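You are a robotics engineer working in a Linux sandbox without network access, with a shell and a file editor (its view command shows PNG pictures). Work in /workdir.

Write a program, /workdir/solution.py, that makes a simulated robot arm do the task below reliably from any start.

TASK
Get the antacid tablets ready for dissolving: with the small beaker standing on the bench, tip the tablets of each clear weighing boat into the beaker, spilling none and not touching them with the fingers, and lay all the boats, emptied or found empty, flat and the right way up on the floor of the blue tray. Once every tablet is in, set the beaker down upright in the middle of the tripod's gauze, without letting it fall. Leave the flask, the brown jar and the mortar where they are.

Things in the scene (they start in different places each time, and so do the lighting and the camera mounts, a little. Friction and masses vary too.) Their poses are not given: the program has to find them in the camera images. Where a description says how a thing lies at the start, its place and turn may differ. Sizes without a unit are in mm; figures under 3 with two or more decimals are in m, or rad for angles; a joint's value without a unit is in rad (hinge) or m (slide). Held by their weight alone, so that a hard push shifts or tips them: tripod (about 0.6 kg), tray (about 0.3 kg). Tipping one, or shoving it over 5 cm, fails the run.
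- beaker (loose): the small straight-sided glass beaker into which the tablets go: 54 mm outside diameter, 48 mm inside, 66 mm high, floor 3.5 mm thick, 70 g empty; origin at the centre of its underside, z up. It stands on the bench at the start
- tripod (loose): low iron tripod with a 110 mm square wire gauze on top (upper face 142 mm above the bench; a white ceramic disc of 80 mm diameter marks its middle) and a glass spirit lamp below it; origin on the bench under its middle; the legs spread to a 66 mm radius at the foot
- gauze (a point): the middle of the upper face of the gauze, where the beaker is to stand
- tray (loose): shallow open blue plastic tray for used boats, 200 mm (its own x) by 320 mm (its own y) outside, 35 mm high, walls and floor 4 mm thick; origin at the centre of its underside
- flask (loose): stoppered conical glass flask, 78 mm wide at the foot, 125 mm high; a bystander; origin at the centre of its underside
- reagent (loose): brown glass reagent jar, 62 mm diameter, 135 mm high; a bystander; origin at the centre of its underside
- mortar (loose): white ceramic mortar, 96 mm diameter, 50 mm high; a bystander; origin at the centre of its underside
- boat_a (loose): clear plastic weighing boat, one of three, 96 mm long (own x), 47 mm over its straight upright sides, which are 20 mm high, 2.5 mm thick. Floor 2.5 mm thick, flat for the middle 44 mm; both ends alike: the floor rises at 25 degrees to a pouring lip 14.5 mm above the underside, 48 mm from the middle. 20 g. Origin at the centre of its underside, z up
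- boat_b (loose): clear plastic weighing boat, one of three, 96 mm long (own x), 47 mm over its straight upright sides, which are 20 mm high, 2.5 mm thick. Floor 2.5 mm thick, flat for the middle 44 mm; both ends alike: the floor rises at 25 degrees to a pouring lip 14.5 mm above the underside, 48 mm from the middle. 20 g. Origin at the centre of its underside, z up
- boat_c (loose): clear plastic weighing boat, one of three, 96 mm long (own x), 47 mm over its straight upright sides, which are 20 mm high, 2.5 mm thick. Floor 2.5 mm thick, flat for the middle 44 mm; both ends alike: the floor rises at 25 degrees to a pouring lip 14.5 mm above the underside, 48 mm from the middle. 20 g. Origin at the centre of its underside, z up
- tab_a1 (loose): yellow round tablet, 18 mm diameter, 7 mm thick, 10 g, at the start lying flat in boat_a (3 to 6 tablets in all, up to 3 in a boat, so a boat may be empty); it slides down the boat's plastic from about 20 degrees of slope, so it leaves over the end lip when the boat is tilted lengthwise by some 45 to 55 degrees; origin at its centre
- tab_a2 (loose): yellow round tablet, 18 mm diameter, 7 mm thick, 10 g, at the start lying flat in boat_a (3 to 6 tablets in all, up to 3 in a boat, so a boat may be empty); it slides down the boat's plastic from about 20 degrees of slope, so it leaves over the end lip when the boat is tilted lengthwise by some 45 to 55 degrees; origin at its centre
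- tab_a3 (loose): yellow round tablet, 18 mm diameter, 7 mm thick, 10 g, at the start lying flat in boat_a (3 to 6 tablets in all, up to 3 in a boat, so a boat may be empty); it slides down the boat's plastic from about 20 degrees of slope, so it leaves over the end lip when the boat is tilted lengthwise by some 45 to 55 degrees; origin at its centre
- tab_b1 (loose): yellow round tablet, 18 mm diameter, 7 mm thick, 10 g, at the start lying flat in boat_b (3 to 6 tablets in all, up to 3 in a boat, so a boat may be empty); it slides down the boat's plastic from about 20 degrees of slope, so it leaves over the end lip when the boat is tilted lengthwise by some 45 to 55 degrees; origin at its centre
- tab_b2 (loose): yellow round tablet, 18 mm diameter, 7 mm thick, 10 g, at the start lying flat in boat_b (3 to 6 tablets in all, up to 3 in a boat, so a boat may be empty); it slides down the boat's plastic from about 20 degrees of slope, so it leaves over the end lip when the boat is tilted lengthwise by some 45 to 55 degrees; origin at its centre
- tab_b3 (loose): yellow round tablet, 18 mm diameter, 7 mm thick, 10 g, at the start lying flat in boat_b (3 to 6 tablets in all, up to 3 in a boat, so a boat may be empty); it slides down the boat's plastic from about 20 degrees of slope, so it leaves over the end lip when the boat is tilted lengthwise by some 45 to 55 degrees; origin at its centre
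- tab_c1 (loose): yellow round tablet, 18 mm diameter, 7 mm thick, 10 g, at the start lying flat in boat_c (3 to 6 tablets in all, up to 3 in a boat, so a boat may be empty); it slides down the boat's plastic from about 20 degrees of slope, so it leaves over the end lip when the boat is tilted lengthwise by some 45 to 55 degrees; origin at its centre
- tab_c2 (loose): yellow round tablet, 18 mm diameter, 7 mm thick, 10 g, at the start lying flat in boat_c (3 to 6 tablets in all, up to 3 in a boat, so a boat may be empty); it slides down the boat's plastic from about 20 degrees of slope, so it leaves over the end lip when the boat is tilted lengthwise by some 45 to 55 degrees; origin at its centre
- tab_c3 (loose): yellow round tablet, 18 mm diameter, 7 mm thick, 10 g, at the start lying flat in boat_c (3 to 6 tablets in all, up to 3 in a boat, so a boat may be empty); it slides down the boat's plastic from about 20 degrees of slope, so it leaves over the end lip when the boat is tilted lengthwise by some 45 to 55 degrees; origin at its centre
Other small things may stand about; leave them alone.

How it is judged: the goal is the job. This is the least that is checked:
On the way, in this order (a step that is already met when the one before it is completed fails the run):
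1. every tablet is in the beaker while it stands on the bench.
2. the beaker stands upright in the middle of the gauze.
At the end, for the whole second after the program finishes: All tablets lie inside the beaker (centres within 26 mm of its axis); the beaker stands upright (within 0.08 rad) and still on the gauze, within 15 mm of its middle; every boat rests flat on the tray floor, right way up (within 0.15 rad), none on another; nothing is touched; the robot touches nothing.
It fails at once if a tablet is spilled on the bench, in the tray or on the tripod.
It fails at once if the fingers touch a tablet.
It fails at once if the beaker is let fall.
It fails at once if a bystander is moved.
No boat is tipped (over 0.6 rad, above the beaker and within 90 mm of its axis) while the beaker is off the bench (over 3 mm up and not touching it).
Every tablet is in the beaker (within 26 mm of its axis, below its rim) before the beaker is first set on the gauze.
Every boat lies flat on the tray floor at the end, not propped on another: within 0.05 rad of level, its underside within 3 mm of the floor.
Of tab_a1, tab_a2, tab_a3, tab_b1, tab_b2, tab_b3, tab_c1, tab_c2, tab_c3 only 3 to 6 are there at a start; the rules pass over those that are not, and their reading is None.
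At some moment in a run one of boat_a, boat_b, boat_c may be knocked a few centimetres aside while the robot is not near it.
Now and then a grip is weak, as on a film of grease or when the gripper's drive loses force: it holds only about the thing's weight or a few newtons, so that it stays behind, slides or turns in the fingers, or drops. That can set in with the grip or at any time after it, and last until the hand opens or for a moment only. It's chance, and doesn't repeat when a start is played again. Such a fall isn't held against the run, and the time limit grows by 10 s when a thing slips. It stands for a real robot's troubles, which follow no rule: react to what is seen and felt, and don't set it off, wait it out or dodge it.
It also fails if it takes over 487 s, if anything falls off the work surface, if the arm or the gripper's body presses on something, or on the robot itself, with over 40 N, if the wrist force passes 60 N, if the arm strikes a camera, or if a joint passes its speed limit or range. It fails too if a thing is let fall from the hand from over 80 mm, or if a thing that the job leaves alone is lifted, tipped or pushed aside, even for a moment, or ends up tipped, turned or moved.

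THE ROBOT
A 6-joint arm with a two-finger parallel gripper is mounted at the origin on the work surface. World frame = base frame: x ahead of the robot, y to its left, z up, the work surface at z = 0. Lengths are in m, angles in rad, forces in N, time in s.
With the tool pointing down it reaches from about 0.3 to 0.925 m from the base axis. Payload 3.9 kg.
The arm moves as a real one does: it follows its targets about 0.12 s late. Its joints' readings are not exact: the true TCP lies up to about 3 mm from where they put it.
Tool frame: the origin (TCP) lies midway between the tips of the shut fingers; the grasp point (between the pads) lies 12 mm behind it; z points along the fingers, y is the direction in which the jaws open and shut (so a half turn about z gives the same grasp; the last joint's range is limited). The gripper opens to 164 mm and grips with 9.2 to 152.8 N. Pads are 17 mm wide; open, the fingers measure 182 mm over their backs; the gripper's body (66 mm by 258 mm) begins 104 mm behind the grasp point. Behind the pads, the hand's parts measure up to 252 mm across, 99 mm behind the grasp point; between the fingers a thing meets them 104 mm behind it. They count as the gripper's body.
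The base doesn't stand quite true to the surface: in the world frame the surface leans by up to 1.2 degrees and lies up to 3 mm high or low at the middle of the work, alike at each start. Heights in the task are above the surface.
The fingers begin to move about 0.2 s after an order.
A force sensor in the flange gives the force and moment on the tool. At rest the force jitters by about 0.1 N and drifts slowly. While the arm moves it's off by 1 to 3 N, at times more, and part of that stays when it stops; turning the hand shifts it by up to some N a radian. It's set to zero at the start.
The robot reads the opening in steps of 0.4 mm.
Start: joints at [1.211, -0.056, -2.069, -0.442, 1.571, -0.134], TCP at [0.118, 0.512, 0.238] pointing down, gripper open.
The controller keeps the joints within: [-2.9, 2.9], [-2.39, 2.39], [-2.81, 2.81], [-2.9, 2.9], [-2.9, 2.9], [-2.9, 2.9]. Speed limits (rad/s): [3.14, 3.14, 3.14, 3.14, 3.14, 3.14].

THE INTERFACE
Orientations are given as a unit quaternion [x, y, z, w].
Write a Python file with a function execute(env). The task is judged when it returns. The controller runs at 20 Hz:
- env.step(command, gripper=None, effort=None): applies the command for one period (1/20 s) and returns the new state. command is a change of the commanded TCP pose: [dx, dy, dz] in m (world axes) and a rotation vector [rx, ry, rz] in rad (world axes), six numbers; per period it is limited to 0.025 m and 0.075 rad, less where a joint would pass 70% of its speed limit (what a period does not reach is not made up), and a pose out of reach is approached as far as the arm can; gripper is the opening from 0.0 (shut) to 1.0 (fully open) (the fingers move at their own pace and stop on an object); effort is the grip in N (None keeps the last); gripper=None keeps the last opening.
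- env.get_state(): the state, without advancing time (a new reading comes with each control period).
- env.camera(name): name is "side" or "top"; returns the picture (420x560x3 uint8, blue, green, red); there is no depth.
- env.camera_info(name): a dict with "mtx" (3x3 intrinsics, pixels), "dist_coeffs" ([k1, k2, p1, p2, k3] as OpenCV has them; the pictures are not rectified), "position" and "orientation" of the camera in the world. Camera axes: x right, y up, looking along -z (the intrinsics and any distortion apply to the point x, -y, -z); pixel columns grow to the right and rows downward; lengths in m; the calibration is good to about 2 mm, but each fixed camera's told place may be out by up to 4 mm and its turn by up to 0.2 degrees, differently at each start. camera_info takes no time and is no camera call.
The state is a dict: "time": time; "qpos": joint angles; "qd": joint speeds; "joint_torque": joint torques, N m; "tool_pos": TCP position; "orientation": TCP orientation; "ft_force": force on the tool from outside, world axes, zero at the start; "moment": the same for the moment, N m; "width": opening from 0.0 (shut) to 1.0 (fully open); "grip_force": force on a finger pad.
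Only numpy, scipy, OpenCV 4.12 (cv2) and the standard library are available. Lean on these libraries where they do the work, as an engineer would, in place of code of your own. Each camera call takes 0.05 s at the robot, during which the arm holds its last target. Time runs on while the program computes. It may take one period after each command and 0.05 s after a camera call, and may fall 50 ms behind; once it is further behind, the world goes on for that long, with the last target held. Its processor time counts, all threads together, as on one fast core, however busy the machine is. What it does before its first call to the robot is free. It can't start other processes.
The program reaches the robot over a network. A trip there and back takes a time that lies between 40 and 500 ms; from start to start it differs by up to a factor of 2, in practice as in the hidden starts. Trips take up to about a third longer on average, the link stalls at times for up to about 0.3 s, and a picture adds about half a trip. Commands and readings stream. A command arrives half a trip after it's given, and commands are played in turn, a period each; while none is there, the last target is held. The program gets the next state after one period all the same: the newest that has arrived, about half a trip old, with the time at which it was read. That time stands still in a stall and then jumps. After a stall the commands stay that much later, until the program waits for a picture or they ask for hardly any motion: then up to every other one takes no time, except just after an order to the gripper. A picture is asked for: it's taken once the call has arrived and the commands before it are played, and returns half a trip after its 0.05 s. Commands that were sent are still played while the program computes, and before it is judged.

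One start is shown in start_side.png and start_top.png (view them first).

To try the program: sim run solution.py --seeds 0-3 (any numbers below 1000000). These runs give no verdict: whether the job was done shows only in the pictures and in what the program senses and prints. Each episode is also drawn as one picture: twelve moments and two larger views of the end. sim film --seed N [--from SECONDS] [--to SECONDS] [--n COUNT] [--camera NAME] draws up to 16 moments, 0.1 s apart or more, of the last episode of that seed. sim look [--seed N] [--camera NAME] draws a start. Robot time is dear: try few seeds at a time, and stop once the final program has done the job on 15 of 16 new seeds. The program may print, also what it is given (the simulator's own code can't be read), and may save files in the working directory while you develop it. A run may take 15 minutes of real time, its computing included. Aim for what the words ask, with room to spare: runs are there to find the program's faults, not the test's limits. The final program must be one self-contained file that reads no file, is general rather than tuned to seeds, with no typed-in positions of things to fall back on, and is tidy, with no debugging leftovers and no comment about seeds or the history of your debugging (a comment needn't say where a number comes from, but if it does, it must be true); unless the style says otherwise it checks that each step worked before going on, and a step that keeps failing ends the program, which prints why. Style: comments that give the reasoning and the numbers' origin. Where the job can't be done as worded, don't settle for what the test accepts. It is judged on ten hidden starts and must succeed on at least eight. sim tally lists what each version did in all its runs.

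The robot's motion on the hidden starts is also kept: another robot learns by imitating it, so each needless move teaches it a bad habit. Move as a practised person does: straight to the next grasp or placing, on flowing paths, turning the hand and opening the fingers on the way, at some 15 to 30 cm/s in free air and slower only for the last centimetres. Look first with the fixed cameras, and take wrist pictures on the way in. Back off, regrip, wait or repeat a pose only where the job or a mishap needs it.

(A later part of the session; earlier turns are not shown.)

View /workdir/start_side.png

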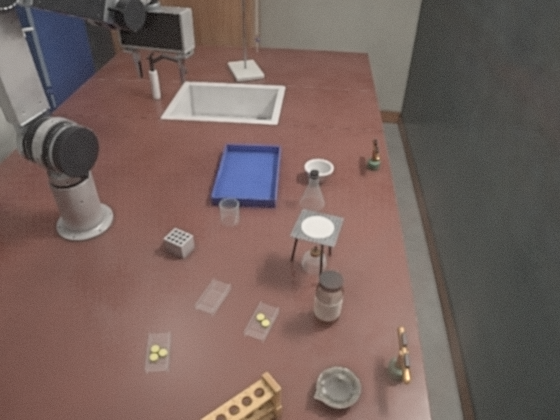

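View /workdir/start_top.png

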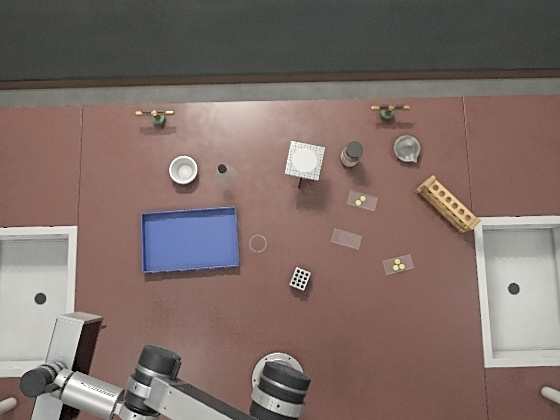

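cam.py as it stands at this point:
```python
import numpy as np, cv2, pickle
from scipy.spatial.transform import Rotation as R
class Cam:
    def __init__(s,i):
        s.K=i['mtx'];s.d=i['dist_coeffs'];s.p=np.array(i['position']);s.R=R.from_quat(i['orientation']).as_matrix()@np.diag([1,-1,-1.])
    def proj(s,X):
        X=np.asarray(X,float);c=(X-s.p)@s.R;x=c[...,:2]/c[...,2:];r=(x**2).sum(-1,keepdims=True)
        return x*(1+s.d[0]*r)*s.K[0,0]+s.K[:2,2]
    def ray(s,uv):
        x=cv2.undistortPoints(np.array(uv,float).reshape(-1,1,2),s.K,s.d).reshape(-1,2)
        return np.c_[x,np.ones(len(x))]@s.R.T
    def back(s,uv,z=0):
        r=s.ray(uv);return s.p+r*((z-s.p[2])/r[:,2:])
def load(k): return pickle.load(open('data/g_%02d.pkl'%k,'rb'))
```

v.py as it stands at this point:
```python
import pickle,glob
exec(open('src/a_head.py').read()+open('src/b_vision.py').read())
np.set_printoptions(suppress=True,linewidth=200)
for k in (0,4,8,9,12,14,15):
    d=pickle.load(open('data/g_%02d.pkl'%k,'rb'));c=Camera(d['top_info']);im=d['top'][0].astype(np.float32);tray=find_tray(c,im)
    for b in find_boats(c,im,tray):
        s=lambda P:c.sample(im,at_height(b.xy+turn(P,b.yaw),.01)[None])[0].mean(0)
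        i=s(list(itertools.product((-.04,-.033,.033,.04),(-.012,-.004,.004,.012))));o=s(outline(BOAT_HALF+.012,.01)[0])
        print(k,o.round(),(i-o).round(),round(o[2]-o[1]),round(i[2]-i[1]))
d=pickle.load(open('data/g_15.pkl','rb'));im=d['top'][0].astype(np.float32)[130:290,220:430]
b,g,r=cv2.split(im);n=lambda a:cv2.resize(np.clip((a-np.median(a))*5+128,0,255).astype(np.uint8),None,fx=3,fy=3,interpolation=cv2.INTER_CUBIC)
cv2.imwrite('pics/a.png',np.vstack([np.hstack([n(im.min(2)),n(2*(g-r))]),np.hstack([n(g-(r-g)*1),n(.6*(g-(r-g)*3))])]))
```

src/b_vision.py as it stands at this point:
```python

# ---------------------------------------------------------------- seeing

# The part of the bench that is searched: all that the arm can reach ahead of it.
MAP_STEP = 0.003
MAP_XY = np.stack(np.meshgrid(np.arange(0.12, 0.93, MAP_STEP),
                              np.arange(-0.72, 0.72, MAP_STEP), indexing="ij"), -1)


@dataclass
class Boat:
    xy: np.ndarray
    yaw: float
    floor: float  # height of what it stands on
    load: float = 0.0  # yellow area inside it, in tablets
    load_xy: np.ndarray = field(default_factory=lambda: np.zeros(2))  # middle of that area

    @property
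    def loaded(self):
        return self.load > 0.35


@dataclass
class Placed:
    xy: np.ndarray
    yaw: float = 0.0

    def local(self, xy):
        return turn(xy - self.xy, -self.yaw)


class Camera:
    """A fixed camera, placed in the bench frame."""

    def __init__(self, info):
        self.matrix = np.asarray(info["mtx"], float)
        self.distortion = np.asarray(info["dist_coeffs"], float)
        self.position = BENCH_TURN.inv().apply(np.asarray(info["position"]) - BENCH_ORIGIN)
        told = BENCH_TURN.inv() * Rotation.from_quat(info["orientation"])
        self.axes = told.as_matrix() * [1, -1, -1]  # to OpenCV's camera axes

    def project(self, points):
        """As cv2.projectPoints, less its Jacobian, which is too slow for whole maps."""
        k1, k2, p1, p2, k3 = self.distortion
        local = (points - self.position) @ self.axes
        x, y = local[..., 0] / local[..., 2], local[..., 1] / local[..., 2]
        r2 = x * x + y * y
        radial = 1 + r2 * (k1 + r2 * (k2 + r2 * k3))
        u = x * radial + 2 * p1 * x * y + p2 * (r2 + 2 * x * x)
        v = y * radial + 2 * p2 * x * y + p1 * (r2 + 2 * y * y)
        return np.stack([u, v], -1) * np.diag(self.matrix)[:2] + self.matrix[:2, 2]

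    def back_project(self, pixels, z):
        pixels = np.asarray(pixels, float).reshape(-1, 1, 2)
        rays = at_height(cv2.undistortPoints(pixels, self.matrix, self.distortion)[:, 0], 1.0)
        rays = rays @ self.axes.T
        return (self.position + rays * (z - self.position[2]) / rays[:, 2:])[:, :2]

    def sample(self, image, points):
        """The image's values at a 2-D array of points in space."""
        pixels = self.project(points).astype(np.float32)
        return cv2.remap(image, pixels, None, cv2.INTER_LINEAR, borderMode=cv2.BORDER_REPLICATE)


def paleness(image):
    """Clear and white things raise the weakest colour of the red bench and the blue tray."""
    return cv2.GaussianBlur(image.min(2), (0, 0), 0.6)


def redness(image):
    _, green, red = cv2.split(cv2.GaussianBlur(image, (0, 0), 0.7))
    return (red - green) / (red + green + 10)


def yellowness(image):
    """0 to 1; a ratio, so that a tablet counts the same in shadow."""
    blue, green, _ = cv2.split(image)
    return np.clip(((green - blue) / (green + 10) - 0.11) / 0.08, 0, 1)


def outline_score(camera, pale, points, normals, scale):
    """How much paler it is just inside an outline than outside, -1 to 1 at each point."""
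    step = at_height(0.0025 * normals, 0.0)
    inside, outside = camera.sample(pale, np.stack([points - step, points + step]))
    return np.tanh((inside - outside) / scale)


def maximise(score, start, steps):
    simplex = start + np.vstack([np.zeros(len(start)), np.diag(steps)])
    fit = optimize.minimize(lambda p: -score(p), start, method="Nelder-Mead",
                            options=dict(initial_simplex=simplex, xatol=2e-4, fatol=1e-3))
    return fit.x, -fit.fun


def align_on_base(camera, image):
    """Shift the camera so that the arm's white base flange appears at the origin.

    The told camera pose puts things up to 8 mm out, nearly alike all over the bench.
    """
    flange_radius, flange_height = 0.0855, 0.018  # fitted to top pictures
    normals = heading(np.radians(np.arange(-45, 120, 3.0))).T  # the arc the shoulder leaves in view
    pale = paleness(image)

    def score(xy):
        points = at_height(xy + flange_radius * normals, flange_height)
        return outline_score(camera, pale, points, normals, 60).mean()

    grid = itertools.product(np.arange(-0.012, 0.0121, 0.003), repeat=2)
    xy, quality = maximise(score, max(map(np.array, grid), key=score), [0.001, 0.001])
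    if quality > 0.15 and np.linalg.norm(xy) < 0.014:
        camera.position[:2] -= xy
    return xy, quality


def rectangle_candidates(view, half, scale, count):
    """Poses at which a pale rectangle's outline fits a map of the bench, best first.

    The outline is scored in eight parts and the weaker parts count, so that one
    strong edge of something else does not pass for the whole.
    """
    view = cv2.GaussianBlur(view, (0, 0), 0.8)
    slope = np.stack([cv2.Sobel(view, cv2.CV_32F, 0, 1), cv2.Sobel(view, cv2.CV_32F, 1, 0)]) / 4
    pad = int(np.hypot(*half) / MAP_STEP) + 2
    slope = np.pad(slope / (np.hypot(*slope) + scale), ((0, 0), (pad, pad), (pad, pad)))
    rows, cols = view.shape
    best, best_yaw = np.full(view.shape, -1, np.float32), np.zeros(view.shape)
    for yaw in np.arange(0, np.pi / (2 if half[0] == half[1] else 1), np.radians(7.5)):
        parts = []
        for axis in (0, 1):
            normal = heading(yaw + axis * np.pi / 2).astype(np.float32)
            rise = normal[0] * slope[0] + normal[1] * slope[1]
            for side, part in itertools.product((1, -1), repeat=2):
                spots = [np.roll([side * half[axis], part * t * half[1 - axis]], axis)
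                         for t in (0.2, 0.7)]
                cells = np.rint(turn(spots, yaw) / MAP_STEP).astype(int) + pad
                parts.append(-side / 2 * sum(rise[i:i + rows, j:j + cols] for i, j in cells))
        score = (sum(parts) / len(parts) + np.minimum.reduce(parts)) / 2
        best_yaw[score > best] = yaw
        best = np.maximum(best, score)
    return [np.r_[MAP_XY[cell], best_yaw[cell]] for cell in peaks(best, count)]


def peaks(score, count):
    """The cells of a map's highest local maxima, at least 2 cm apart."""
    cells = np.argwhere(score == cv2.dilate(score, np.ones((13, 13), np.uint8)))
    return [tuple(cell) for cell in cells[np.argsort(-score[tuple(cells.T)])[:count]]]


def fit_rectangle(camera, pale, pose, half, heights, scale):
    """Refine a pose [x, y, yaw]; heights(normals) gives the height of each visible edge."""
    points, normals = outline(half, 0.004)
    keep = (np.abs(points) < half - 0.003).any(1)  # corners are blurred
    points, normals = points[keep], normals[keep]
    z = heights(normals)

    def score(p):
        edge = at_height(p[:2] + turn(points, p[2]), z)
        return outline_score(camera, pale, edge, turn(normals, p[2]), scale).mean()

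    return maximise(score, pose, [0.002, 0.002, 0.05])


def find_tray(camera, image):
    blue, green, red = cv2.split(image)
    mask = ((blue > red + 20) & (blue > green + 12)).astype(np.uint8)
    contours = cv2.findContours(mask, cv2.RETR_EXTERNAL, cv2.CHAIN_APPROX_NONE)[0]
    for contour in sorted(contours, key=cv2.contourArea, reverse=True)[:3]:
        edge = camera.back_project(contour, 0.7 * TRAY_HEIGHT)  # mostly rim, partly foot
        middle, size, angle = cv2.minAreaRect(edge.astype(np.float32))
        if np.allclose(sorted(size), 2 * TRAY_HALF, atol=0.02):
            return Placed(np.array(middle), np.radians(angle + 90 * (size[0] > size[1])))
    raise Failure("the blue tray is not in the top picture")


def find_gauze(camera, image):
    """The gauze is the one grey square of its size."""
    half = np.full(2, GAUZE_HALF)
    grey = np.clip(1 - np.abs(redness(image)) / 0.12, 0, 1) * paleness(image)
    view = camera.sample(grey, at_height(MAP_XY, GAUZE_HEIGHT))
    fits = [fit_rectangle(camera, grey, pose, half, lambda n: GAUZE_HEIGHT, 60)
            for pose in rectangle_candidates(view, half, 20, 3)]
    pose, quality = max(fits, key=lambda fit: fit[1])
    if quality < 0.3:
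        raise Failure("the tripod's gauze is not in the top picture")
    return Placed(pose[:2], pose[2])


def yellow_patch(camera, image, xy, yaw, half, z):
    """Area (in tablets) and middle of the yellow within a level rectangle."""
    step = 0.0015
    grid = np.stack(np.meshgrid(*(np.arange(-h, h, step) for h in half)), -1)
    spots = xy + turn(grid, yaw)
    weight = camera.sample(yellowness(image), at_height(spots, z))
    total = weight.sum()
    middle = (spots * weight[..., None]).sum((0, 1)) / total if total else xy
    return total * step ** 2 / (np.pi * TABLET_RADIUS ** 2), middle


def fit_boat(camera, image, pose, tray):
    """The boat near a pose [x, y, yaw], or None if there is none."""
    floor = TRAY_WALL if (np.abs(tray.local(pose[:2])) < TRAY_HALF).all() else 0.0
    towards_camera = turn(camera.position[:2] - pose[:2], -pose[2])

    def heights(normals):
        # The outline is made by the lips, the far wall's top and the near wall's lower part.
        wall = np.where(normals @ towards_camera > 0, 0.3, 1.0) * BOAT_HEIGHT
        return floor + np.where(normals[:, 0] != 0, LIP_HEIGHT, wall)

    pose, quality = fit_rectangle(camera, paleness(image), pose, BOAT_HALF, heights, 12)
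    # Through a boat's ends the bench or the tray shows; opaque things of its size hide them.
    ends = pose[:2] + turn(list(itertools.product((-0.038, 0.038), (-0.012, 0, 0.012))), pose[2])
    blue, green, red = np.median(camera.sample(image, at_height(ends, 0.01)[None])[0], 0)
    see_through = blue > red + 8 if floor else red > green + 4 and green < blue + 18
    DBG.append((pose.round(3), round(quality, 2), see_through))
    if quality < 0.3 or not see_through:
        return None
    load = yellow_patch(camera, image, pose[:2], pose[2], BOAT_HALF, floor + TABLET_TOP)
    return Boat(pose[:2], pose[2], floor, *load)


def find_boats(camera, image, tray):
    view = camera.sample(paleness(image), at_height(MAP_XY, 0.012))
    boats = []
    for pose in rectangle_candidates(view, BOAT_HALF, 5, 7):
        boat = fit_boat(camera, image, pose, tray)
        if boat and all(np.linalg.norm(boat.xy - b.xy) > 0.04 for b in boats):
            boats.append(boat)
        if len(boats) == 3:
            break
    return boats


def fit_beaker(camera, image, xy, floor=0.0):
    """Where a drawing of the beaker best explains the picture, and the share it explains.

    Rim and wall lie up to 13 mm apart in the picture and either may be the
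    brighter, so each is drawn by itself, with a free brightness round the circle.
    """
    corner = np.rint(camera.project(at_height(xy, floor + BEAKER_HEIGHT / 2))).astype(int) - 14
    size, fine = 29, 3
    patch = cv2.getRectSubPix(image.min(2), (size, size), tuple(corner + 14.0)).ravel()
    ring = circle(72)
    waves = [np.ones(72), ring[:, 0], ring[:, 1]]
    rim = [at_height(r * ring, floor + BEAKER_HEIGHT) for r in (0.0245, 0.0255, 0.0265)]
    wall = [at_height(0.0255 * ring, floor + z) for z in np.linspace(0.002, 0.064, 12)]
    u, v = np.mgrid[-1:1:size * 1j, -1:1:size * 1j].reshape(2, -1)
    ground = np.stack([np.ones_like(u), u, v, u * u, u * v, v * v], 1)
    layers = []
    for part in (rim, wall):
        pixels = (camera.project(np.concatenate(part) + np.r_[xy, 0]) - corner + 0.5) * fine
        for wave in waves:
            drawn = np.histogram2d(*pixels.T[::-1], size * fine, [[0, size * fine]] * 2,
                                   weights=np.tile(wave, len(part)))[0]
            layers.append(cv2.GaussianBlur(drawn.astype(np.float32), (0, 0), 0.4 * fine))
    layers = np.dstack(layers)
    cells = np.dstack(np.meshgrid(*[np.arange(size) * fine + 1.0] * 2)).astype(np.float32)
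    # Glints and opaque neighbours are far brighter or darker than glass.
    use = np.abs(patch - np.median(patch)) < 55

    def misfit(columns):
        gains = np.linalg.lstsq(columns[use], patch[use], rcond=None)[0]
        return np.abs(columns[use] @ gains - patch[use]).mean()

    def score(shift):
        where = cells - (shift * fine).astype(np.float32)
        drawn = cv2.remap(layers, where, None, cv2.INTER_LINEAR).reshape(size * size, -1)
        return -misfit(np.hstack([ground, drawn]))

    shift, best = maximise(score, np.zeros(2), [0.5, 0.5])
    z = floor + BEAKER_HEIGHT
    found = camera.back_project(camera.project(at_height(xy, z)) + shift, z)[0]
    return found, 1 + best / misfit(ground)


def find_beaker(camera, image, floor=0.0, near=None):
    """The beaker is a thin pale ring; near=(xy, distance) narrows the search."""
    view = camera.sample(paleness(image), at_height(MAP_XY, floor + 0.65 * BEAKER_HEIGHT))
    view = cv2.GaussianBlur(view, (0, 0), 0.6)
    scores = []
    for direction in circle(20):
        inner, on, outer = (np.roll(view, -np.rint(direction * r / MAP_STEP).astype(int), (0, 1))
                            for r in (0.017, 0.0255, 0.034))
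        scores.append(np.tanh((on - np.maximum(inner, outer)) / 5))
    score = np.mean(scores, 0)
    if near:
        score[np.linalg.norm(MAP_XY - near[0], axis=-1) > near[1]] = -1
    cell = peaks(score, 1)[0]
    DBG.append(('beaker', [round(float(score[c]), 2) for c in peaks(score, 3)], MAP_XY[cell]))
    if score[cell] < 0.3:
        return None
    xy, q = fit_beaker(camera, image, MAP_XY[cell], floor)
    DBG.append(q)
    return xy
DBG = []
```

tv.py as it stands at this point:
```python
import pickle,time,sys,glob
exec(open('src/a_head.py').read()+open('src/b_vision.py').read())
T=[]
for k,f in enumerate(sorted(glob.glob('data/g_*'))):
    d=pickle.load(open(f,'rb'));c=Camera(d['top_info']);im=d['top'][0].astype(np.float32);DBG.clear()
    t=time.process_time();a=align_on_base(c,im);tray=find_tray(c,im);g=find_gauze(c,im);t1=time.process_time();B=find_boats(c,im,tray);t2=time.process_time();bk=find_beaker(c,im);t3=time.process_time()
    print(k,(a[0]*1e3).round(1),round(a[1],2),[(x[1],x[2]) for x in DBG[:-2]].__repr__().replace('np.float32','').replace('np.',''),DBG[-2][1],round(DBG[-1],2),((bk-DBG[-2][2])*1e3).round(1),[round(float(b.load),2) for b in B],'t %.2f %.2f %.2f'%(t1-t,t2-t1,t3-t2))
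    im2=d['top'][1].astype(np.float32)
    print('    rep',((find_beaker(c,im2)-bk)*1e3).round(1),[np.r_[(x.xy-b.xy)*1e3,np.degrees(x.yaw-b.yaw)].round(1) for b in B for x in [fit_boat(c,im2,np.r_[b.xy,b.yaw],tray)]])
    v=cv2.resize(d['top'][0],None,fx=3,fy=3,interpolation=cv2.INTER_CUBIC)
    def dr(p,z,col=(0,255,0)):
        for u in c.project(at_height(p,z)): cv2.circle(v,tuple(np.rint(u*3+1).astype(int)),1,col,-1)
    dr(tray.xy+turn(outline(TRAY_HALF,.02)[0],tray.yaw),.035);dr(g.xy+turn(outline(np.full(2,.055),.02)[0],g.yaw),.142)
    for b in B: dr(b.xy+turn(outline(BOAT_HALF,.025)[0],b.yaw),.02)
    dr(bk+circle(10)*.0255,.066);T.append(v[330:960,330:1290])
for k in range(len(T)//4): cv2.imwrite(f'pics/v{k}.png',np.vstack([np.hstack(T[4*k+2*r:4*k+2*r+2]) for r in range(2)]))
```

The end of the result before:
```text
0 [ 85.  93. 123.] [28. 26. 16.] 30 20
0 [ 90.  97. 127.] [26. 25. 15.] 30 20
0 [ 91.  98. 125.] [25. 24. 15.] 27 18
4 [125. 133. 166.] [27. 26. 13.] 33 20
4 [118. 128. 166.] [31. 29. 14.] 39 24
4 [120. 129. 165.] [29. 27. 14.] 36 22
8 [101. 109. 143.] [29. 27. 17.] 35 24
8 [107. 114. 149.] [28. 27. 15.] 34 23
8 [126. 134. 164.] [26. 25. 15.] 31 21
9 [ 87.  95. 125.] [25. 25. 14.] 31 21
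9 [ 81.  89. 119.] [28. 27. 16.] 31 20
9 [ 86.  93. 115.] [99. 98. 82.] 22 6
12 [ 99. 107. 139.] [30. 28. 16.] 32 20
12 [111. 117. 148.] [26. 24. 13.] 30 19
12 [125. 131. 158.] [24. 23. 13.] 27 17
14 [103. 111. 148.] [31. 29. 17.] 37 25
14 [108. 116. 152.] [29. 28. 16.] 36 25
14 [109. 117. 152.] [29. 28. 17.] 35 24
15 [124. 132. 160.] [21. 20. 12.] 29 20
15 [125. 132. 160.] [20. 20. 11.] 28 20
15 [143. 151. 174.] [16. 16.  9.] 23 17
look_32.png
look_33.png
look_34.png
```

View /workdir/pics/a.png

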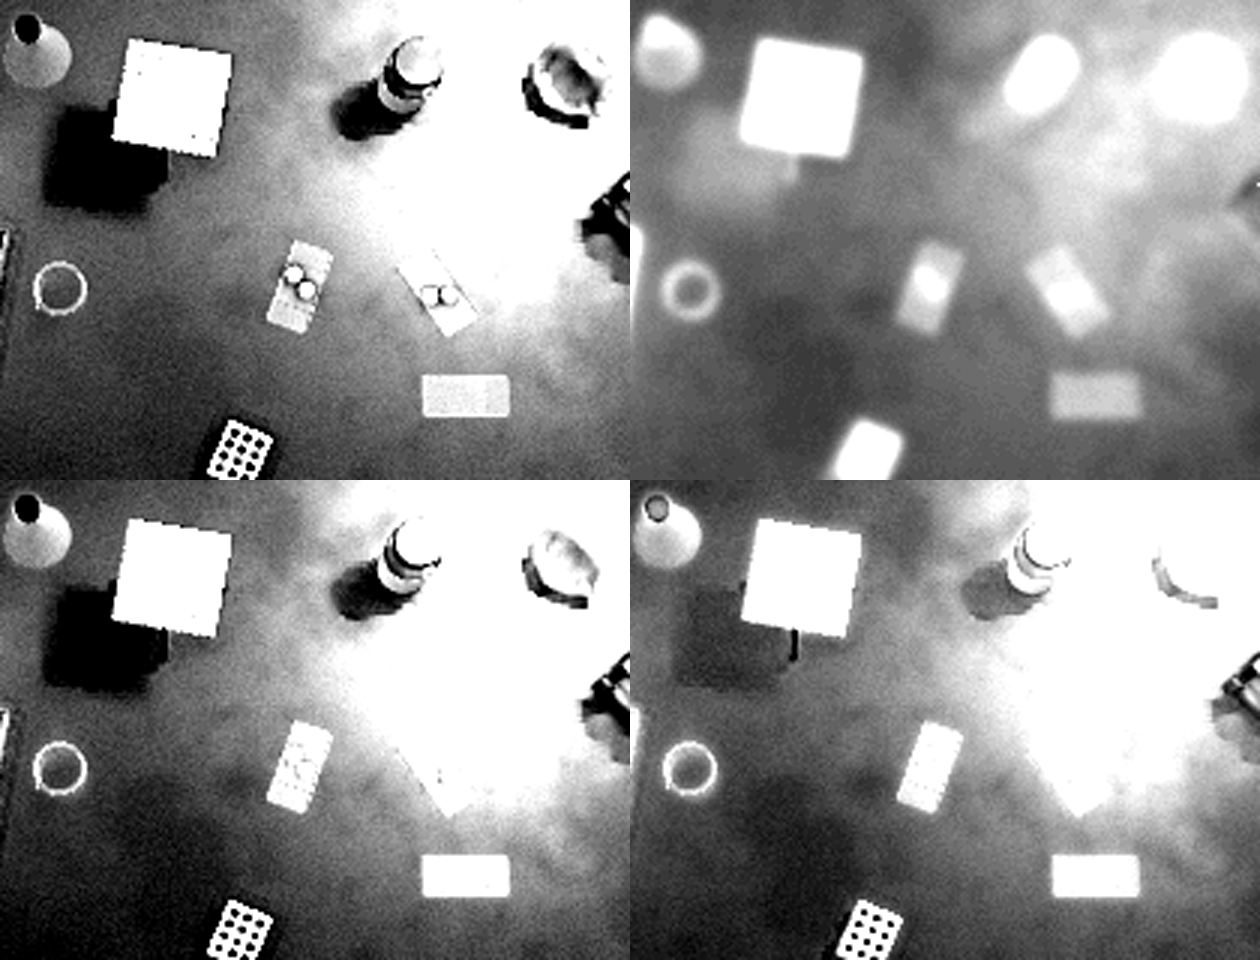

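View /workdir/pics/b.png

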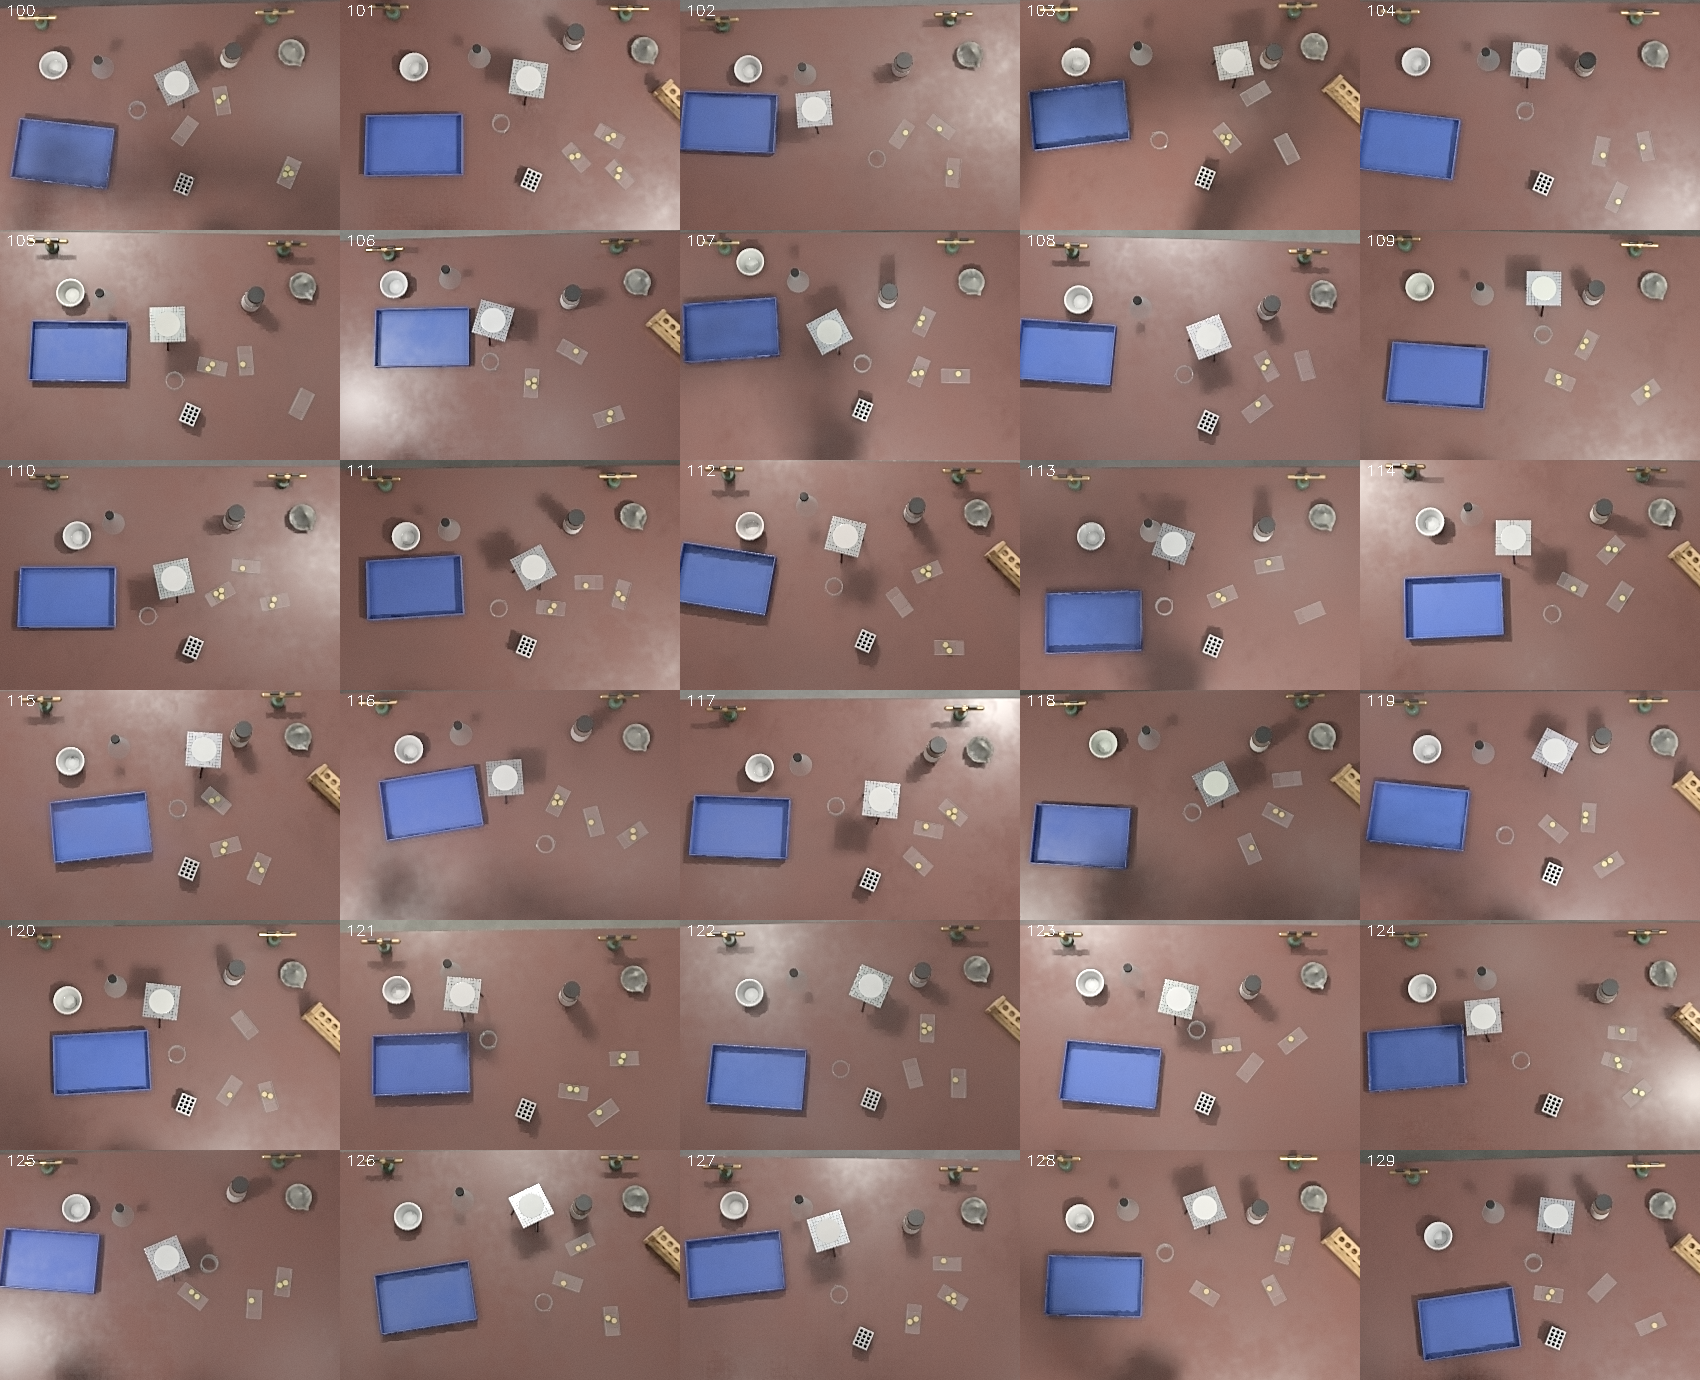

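```bash
cd /workdir; python3 - <<'E'
s=open('src/b_vision.py').read()
s=s.replace('''    """Clear and white things raise the weakest colour of the red bench and the blue tray."""
    return cv2.GaussianBlur(image.min(2), (0, 0), 0.6)
''','''    """Clear things lighten the red bench and the blue tray and dull their colour.

    The lightening is the sharper cue; only the dulling is left where the bench glares.
    """
    blue, green, red = cv2.split(image)
    weakest = cv2.min(cv2.min(blue, green), red)
    return cv2.GaussianBlur(weakest - 2 * np.abs(red - green), (0, 0), 0.6)
''')
s=s.replace("/ 0.12, 0, 1) * paleness(image)","/ 0.12, 0, 1) * image[..., 1]")
s=s.replace("outline_score(camera, pale, points, normals, 60).mean()","outline_score(camera, pale, points, normals, 100).mean()")
a=s.index("def fit_boat");b=s.index("def fit_beaker")
s=s[:a]+'''def fit_boat(camera, image, pose, tray):
    """The boat near a pose [x, y, yaw], or None if there is none."""
    floor = TRAY_WALL if (np.abs(tray.local(pose[:2])) < TRAY_HALF).all() else 0.0
    towards_camera = turn(camera.position[:2] - pose[:2], -pose[2])

    def heights(normals):
        # The outline is made by the lips, the far wall's top and the near wall's lower part.
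        wall = np.where(normals @ towards_camera > 0, 0.3, 1.0) * BOAT_HEIGHT
        return floor + np.where(normals[:, 0] != 0, LIP_HEIGHT, wall)

    def colour_at(xs):
        spots = pose[:2] + turn(list(itertools.product(xs, (-0.012, 0, 0.012))), pose[2])
        return camera.sample(image, at_height(spots, 0.01)[None])[0].T

    pose, quality = fit_rectangle(camera, paleness(image), pose, BOAT_HALF, heights, 16)
    # The bench or the tray shows through a boat; opaque things of its size hide them.
    blue, green, red = colour_at((-0.038, -0.03, 0, 0.03, 0.038))
    tinted = blue > red + 8 if floor else (red > green + 5) & (green < blue + 18)
    DBG.append((pose.round(3), round(quality, 2), round(tinted.mean(),2)))
    if quality < 0.4 or tinted.mean() < 0.55:
        return None
    load = yellow_patch(camera, image, pose[:2], pose[2], BOAT_HALF, floor + TABLET_TOP)
    return Boat(pose[:2], pose[2], floor, quality, *load)


def find_boats(camera, image, tray):
    view = camera.sample(paleness(image), at_height(MAP_XY, 0.012))
    fits = [fit_boat(camera, image, pose, tray)
            for pose in rectangle_candidates(view, BOAT_HALF, 8, 8)]
    boats = []
    for boat in sorted(filter(None, fits), key=lambda b: -b.quality):
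        if all(np.linalg.norm(boat.xy - other.xy) > 0.04 for other in boats):
            boats.append(boat)
    return boats[:3]


def on_circle(view, radius):
    """For each cell of a map, the values at 20 places on a circle round it."""
    return np.stack([np.roll(view, -np.rint(direction * radius / MAP_STEP).astype(int), (0, 1))
                     for direction in circle(20)])


'''+s[b:]
s=s.replace("    load: float = 0.0  #","    quality: float = 1.0  # of the outline's fit, up to 1\n    load: float = 0.0  #")
a=s.index("    scores = []");b=s.index("    if near:")
s=s[:a]+'''    inner, ring, outer = (on_circle(view, r) for r in (0.017, 0.0255, 0.034))
    score = np.tanh((ring - np.maximum(inner, outer)) / 7).mean(0)
'''+s[b:]
s=s.replace("DBG = []",'''

def find_cap(camera, image, radius, height):
    """The jar's lid or the flask's stopper: an even, dark grey disc."""
    _, green, red = cv2.split(image)
    view = camera.sample(red + 3 * np.abs(red - green), at_height(MAP_XY, height))
    inside = np.maximum(on_circle(view, radius - 0.005), on_circle(view, radius / 3)).max(0)
    score = np.tanh((on_circle(view, radius + 0.005) - inside) / 30).mean(0)
    cell = peaks(score, 1)[0]
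    DBG.append([round(float(score[c]), 2) for c in peaks(score, 2)])
    return MAP_XY[cell] if score[cell] > 0.3 else None


def not_bench(image):
    """1 where a pixel lacks the bench's red, allowing for glare by a wide local median."""
    red = redness(image)
    levels = np.clip(red * 1000, 0, 255).astype(np.uint8)
    usual = np.maximum(cv2.medianBlur(levels, 71) / 1000, 0.03)
    return ((red < 0.4 * usual) | (yellowness(image) > 0.9)).astype(np.float32)


def find_clutter(top, top_image, side, side_image, explained):
    """Points on the unnamed things: footprints from the top, heights from the side."""
    footprint = top.sample(not_bench(top_image), at_height(MAP_XY, 0.0)) > 0.5
    footprint = ndimage.binary_opening(footprint & ~explained, iterations=2)
    footprint = ndimage.binary_fill_holes(footprint)
    cells = MAP_XY[::3, ::3][ndimage.binary_dilation(footprint)[::3, ::3]]
    levels = np.arange(0.015, 0.121, 0.015)  # none of the small things is taller
    columns = at_height(np.repeat(cells[:, None], len(levels), 1), levels)
    solid = side.sample(cv2.dilate(not_bench(side_image), None), columns) > 0.5
    solid[:, :2] = True
    return columns[np.maximum.accumulate(solid[:, ::-1], 1)[:, ::-1]]
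DBG = []''')
open('src/b_vision.py','w').write(s)
E
python3 - <<'E'
from cam import *
import glob,re
d=load(2);ct,cs=Cam(d['top_info']),Cam(d['side_info'])
for n,t,s in [('rack',(915,432),(527,1634)),('vial',(372,820),(142,1085)),('tap',(757,152),(1060,1525)),('cap',(667,245),(877,1325))]:
    a=ct.ray(np.array(t)/4+[200,80]-.4)[0];b=cs.ray((np.array(s)-[0,960])/4+[140,200]-.4)[0]
    l=np.linalg.lstsq(np.c_[a,-b],cs.p-ct.p,rcond=None)[0];print(n,ct.p+a*l[0])
# top-only starts with a nominal camera, for offline stress tests
F=sorted(glob.glob('pics/look_*'),key=lambda f:int(re.findall(r'\d+',f)[0]))[-30:]
D=[load(k) for k in range(16)];info=dict(D[0]['top_info']);info['position']=np.mean([x['top_info']['position'] for x in D],0);info['orientation']=R.from_quat([x['top_info']['orientation'] for x in D]).mean().as_quat()
for i,f in enumerate(F):
    im=cv2.imread(f);pickle.dump(dict(D[0],top=[im,im],top_info=info,nominal=True),open('data/g_%d.pkl'%(100+i),'wb'))
E
cat > tv.py <<'E'
import pickle,time,sys,glob,re
exec(open('src/a_head.py').read()+open('src/b_vision.py').read())
T=[];A=[]
for f in sorted(glob.glob('data/g_*'),key=lambda f:int(re.findall(r'\d+',f)[0])):
    d=pickle.load(open(f,'rb'));c=Camera(d['top_info']);im=d['top'][0].astype(np.float32);DBG.clear()
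    if 'nominal' not in d: a=align_on_base(c,im);A.append([*a[0],a[1]])
    tray=find_tray(c,im);g=find_gauze(c,im);B=find_boats(c,im,tray);o=[(float(x[1]),float(x[2])) for x in DBG];DBG.clear();bk=find_beaker(c,im);j=find_cap(c,im,.026,.135);fl=find_cap(c,im,.013,.125)
    print(f[7:-4],[round(float(b.quality),2) for b in B],'rej',sorted(o)[-4],DBG[0][1],DBG[2:],[round(float(b.load),1) for b in B])
    v=cv2.resize(d['top'][0],None,fx=1.5,fy=1.5,interpolation=cv2.INTER_CUBIC)
    def dr(p,z,col=(0,255,0)):
        for u in c.project(at_height(p,z)): cv2.circle(v,tuple(np.rint(u*1.5+.25).astype(int)),1,col,-1)
    dr(g.xy+turn(outline(np.full(2,.055),.04)[0],g.yaw),.142)
    for b in B: dr(b.xy+turn(outline(BOAT_HALF,.1)[0],b.yaw),.02)
    dr(bk[None],.066)
    if j is not None: dr(j+circle(8)*.026,.135,(0,255,255))
    if fl is not None: dr(fl+circle(4)*.013,.125,(255,255,0))
    T.append(v[165:495,270:630])
print((np.array(A)*[1e3,1e3,1]).round(1).T,np.mean(A,0))
T+=[T[0]*0]*2
for k in range(2): cv2.imwrite(f'pics/v{k}.png',np.vstack([np.hstack(T[24*k+5*r:24*k+5*r+5]) if r<4 else np.hstack(T[24*k+20:24*k+24]+[T[0]*0]) for r in range(5)]))
E
python3 tv.py
```

View /workdir/pics/v1.png

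```text
rack [ 0.63469455 -0.50424823  0.15492594]
vial [ 0.32809428 -0.08024426  0.04498244]
tap [ 0.88794773 -0.39990621  0.09765065]
cap [ 0.79006905 -0.31236204  0.14121197]
00 [0.96, 0.94, 0.93] rej (0.61, 0.27) [0.99, 0.58, 0.46] [[0.84, 0.43], [0.99, 0.71]] [0.0, 3.2, 3.2]
01 [0.99, 0.98, 0.96] rej (0.64, 0.0) [1.0, 0.6, 0.33] [[0.93, 0.52], [1.0, 0.59]] [1.1, 4.4, 2.8]
02 [0.98, 0.97, 0.94] rej (0.69, 0.27) [1.0, 0.57, 0.43] [[0.9, 0.49], [0.99, 0.7]] [0.8, 1.2, 1.2]
03 [0.96, 0.93, 0.93] rej (0.6, 0.73) [0.99, 0.43, 0.43] [[0.98, 0.44], [1.0, 0.68]] [2.6, 4.1, 1.0]
04 [0.98, 0.94, 0.93] rej (0.61, 0.27) [1.0, 0.62, 0.51] [[0.89, 0.37], [0.99, 0.71]] [1.1, 2.7, 1.1]
05 [0.94, 0.93, 0.93] rej (0.56, 0.13) [0.97, 0.56, 0.35] [[0.93, 0.41], [1.0, 0.7]] [0.0, 1.2, 4.5]
06 [0.97, 0.95, 0.94] rej (0.72, 0.0) [1.0, 0.48, 0.48] [[0.91, 0.3], [0.98, 0.62]] [3.7, 1.1, 0.8]
07 [0.95, 0.95, 0.94] rej (0.67, 0.13) [0.99, 0.4, 0.38] [[0.92, 0.53], [1.0, 0.74]] [2.4, 1.1, 4.4]
08 [0.95, 0.94, 0.85] rej (0.65, 0.2) [1.0, 0.38, 0.34] [[0.94, 0.3], [1.0, 0.61]] [1.4, 4.6, 2.6]
09 [0.95, 0.91, 0.91] rej (0.64, 0.27) [0.98, 0.52, 0.45] [[0.93, 0.4], [0.99, 0.7]] [1.4, 3.0, 3.1]
10 [0.97, 0.96, 0.96] rej (0.73, 0.0) [1.0, 0.59, 0.42] [[0.9, 0.38], [0.99, 0.59]] [1.0, 1.3, 3.1]
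11 [0.97, 0.95, 0.95] rej (0.6, 0.27) [1.0, 0.56, 0.48] [[0.89, 0.46], [0.98, 0.68]] [3.5, 3.9, 3.3]
12 [0.95, 0.92, 0.83] rej (0.6, 0.13) [0.78, 0.39, 0.37] [[0.85, 0.49], [1.0, 0.74]] [2.8, 2.7, 2.5]
13 [0.95, 0.94, 0.91] rej (0.61, 0.0) [0.96, 0.54, 0.45] [[0.92, 0.45], [0.99, 0.67]] [1.1, 2.8, 2.7]
14 [0.96, 0.94, 0.93] rej (0.63, 0.27) [0.98, 0.5, 0.27] [[0.6, 0.48], [1.0, 0.73]] [0.0, 2.8, 4.4]
15 [0.87, 0.83, 0.59] rej (0.49, 0.8) [0.98, 0.56, 0.32] [[0.46, 0.39], [0.99, 0.7]] [0.0, 2.5, 0.0]
100 [0.97, 0.97, 0.94] rej (0.58, 0.2) [0.99, 0.55, 0.36] [[0.88, 0.48], [0.98, 0.58]] [4.5, 0.0, 3.3]
101 [0.88, 0.86, 0.78] rej (0.72, 0.0) [0.99, 0.48, 0.37] [[0.85, 0.55], [0.99, 0.63]] [2.6, 2.8, 2.4]
102 [0.81, 0.78, 0.56] rej (0.59, 0.27) [0.97, 0.33, 0.32] [[0.68, 0.43], [0.98, 0.62]] [1.0, 1.2, 0.8]
103 [0.99, 0.98, 0.97] rej (0.7, 0.0) [0.97, 0.64, 0.43] [[0.76, 0.49], [0.99, 0.75]] [0.0, 4.9, 0.0]
104 [0.86, 0.74, 0.62] rej (0.62, 0.27) [0.99, 0.46, 0.28] [[0.98, 0.41], [0.99, 0.57]] [0.9, 0.6, 0.3]
105 [0.95, 0.95, 0.94] rej (0.64, 0.07) [0.91, 0.44, 0.4] [[0.9, 0.52], [1.0, 0.8]] [0.0, 1.3, 2.8]
106 [0.95, 0.93, 0.92] rej (0.61, 0.13) [0.96, 0.47, 0.35] [[0.94, 0.61], [0.99, 0.9]] [1.0, 2.5, 3.5]
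107 [0.97, 0.95, 0.93] rej (0.63, 0.13) [1.0, 0.48, 0.45] [[0.66, 0.42], [0.99, 0.53]] [1.1, 2.5, 2.3]
108 [0.93, 0.9, 0.9] rej (0.66, 0.2) [0.93, 0.38, 0.36] [[0.75, 0.46], [1.0, 0.74]] [1.1, 0.0, 2.5]
109 [0.93, 0.9, 0.87] rej (0.61, 0.6) [0.93, 0.46, 0.34] [[0.79, 0.53], [1.0, 0.94]] [2.9, 3.1, 3.1]
110 [0.83, 0.68, 0.62] rej (0.57, 0.27) [0.98, 0.51, 0.32] [[0.8, 0.46], [1.0, 0.72]] [4.0, 1.3, 0.5]
111 [0.93, 0.92, 0.83] rej (0.6, 0.33) [1.0, 0.44, 0.33] [[0.86, 0.29], [0.99, 0.63]] [1.0, 2.5, 2.5]
112 [0.95, 0.94, 0.94] rej (0.68, 0.0) [0.98, 0.41, 0.39] [[0.94, 0.37], [0.99, 0.72]] [5.1, 0.0, 3.4]
113 [0.96, 0.95, 0.93] rej (0.64, 0.13) [1.0, 0.52, 0.38] [[0.83, 0.45], [1.0, 0.98]] [2.6, 0.0, 0.9]
114 [0.96, 0.96, 0.93] rej (0.68, 0.0) [0.97, 0.52, 0.51] [[0.95, 0.7], [1.0, 0.68]] [1.5, 1.8, 3.6]
115 [0.97, 0.94, 0.93] rej (0.74, 0.0) [0.96, 0.36, 0.34] [[0.73, 0.42], [0.99, 0.83]] [2.3, 3.1, 3.1]
116 [0.91, 0.9, 0.83] rej (0.59, 0.33) [0.99, 0.55, 0.3] [[0.8, 0.46], [0.99, 0.7]] [0.9, 4.1, 2.1]
117 [0.94, 0.89, 0.81] rej (0.68, 0.33) [0.97, 0.38, 0.36] [[0.45, 0.43], [1.0, 0.71]] [1.5, 1.4, 4.3]
118 [0.95, 0.93, 0.93] rej (0.68, 0.0) [0.97, 0.47, 0.34] [[0.92, 0.38], [0.99, 0.82]] [1.0, 2.6, 0.0]
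119 [0.94, 0.92, 0.91] rej (0.72, 0.0) [0.99, 0.49, 0.49] [[0.59, 0.42], [1.0, 0.99]] [0.9, 2.5, 2.5]
120 [0.92, 0.89, 0.83] rej (0.58, 0.0) [1.0, 0.51, 0.46] [[0.77, 0.38], [1.0, 0.7]] [0.0, 0.8, 2.2]
121 [0.96, 0.93, 0.93] rej (0.62, 0.33) [1.0, 0.41, 0.33] [[0.91, 0.43], [0.99, 0.71]] [1.8, 3.9, 3.8]
122 [0.93, 0.93, 0.92] rej (0.58, 0.13) [0.98, 0.47, 0.34] [[0.86, 0.47], [0.99, 0.98]] [1.2, 0.0, 4.2]
123 [0.96, 0.96, 0.95] rej (0.64, 0.27) [1.0, 0.47, 0.39] [[0.85, 0.49], [1.0, 0.79]] [0.0, 1.3, 2.6]
124 [0.81, 0.74, 0.52] rej (0.57, 0.27) [0.96, 0.41, 0.36] [[0.84, 0.36], [1.0, 0.98]] [1.0, 2.3, 0.0]
125 [0.94, 0.93, 0.92] rej (0.61, 0.27) [1.0, 0.53, 0.27] [[0.9, 0.54], [0.98, 0.69]] [1.3, 3.3, 2.9]
126 [0.93, 0.91, 0.9] rej (0.65, 0.13) [0.99, 0.38, 0.36] [[0.7, 0.43], [1.0, 0.66]] [3.0, 1.0, 2.4]
127 [0.93, 0.9, 0.89] rej (0.66, 0.27) [0.96, 0.39, 0.38] [[0.62, 0.5], [1.0, 0.81]] [2.7, 4.0, 0.9]
128 [0.96, 0.94, 0.93] rej (0.59, 0.27) [1.0, 0.53, 0.34] [[0.89, 0.35], [1.0, 0.73]] [1.1, 1.1, 2.9]
129 [0.96, 0.96, 0.95] rej (0.62, 0.27) [1.0, 0.53, 0.33] [[0.93, 0.45], [1.0, 0.89]] [2.6, 0.0, 0.8]
[[ 3.8 -5.8  4.   1.1  0.1 -0.3 -1.2  3.6 -1.9  5.8  0.6 -5.4  0.6  8.6
  -2.  -1.2]
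 [ 3.   5.7  1.5 -3.3  3.8  1.5 -1.4 -2.1 -3.5  2.4  3.  -1.4  4.   4.6
   1.5  2.4]
 [ 0.7  0.7  0.8  0.7  0.6  0.7  0.6  0.7  0.7  0.7  0.7  0.6  0.7  0.7
   0.7  0.7]] [6.53228760e-04 1.35212708e-03 6.85613174e-01]
```

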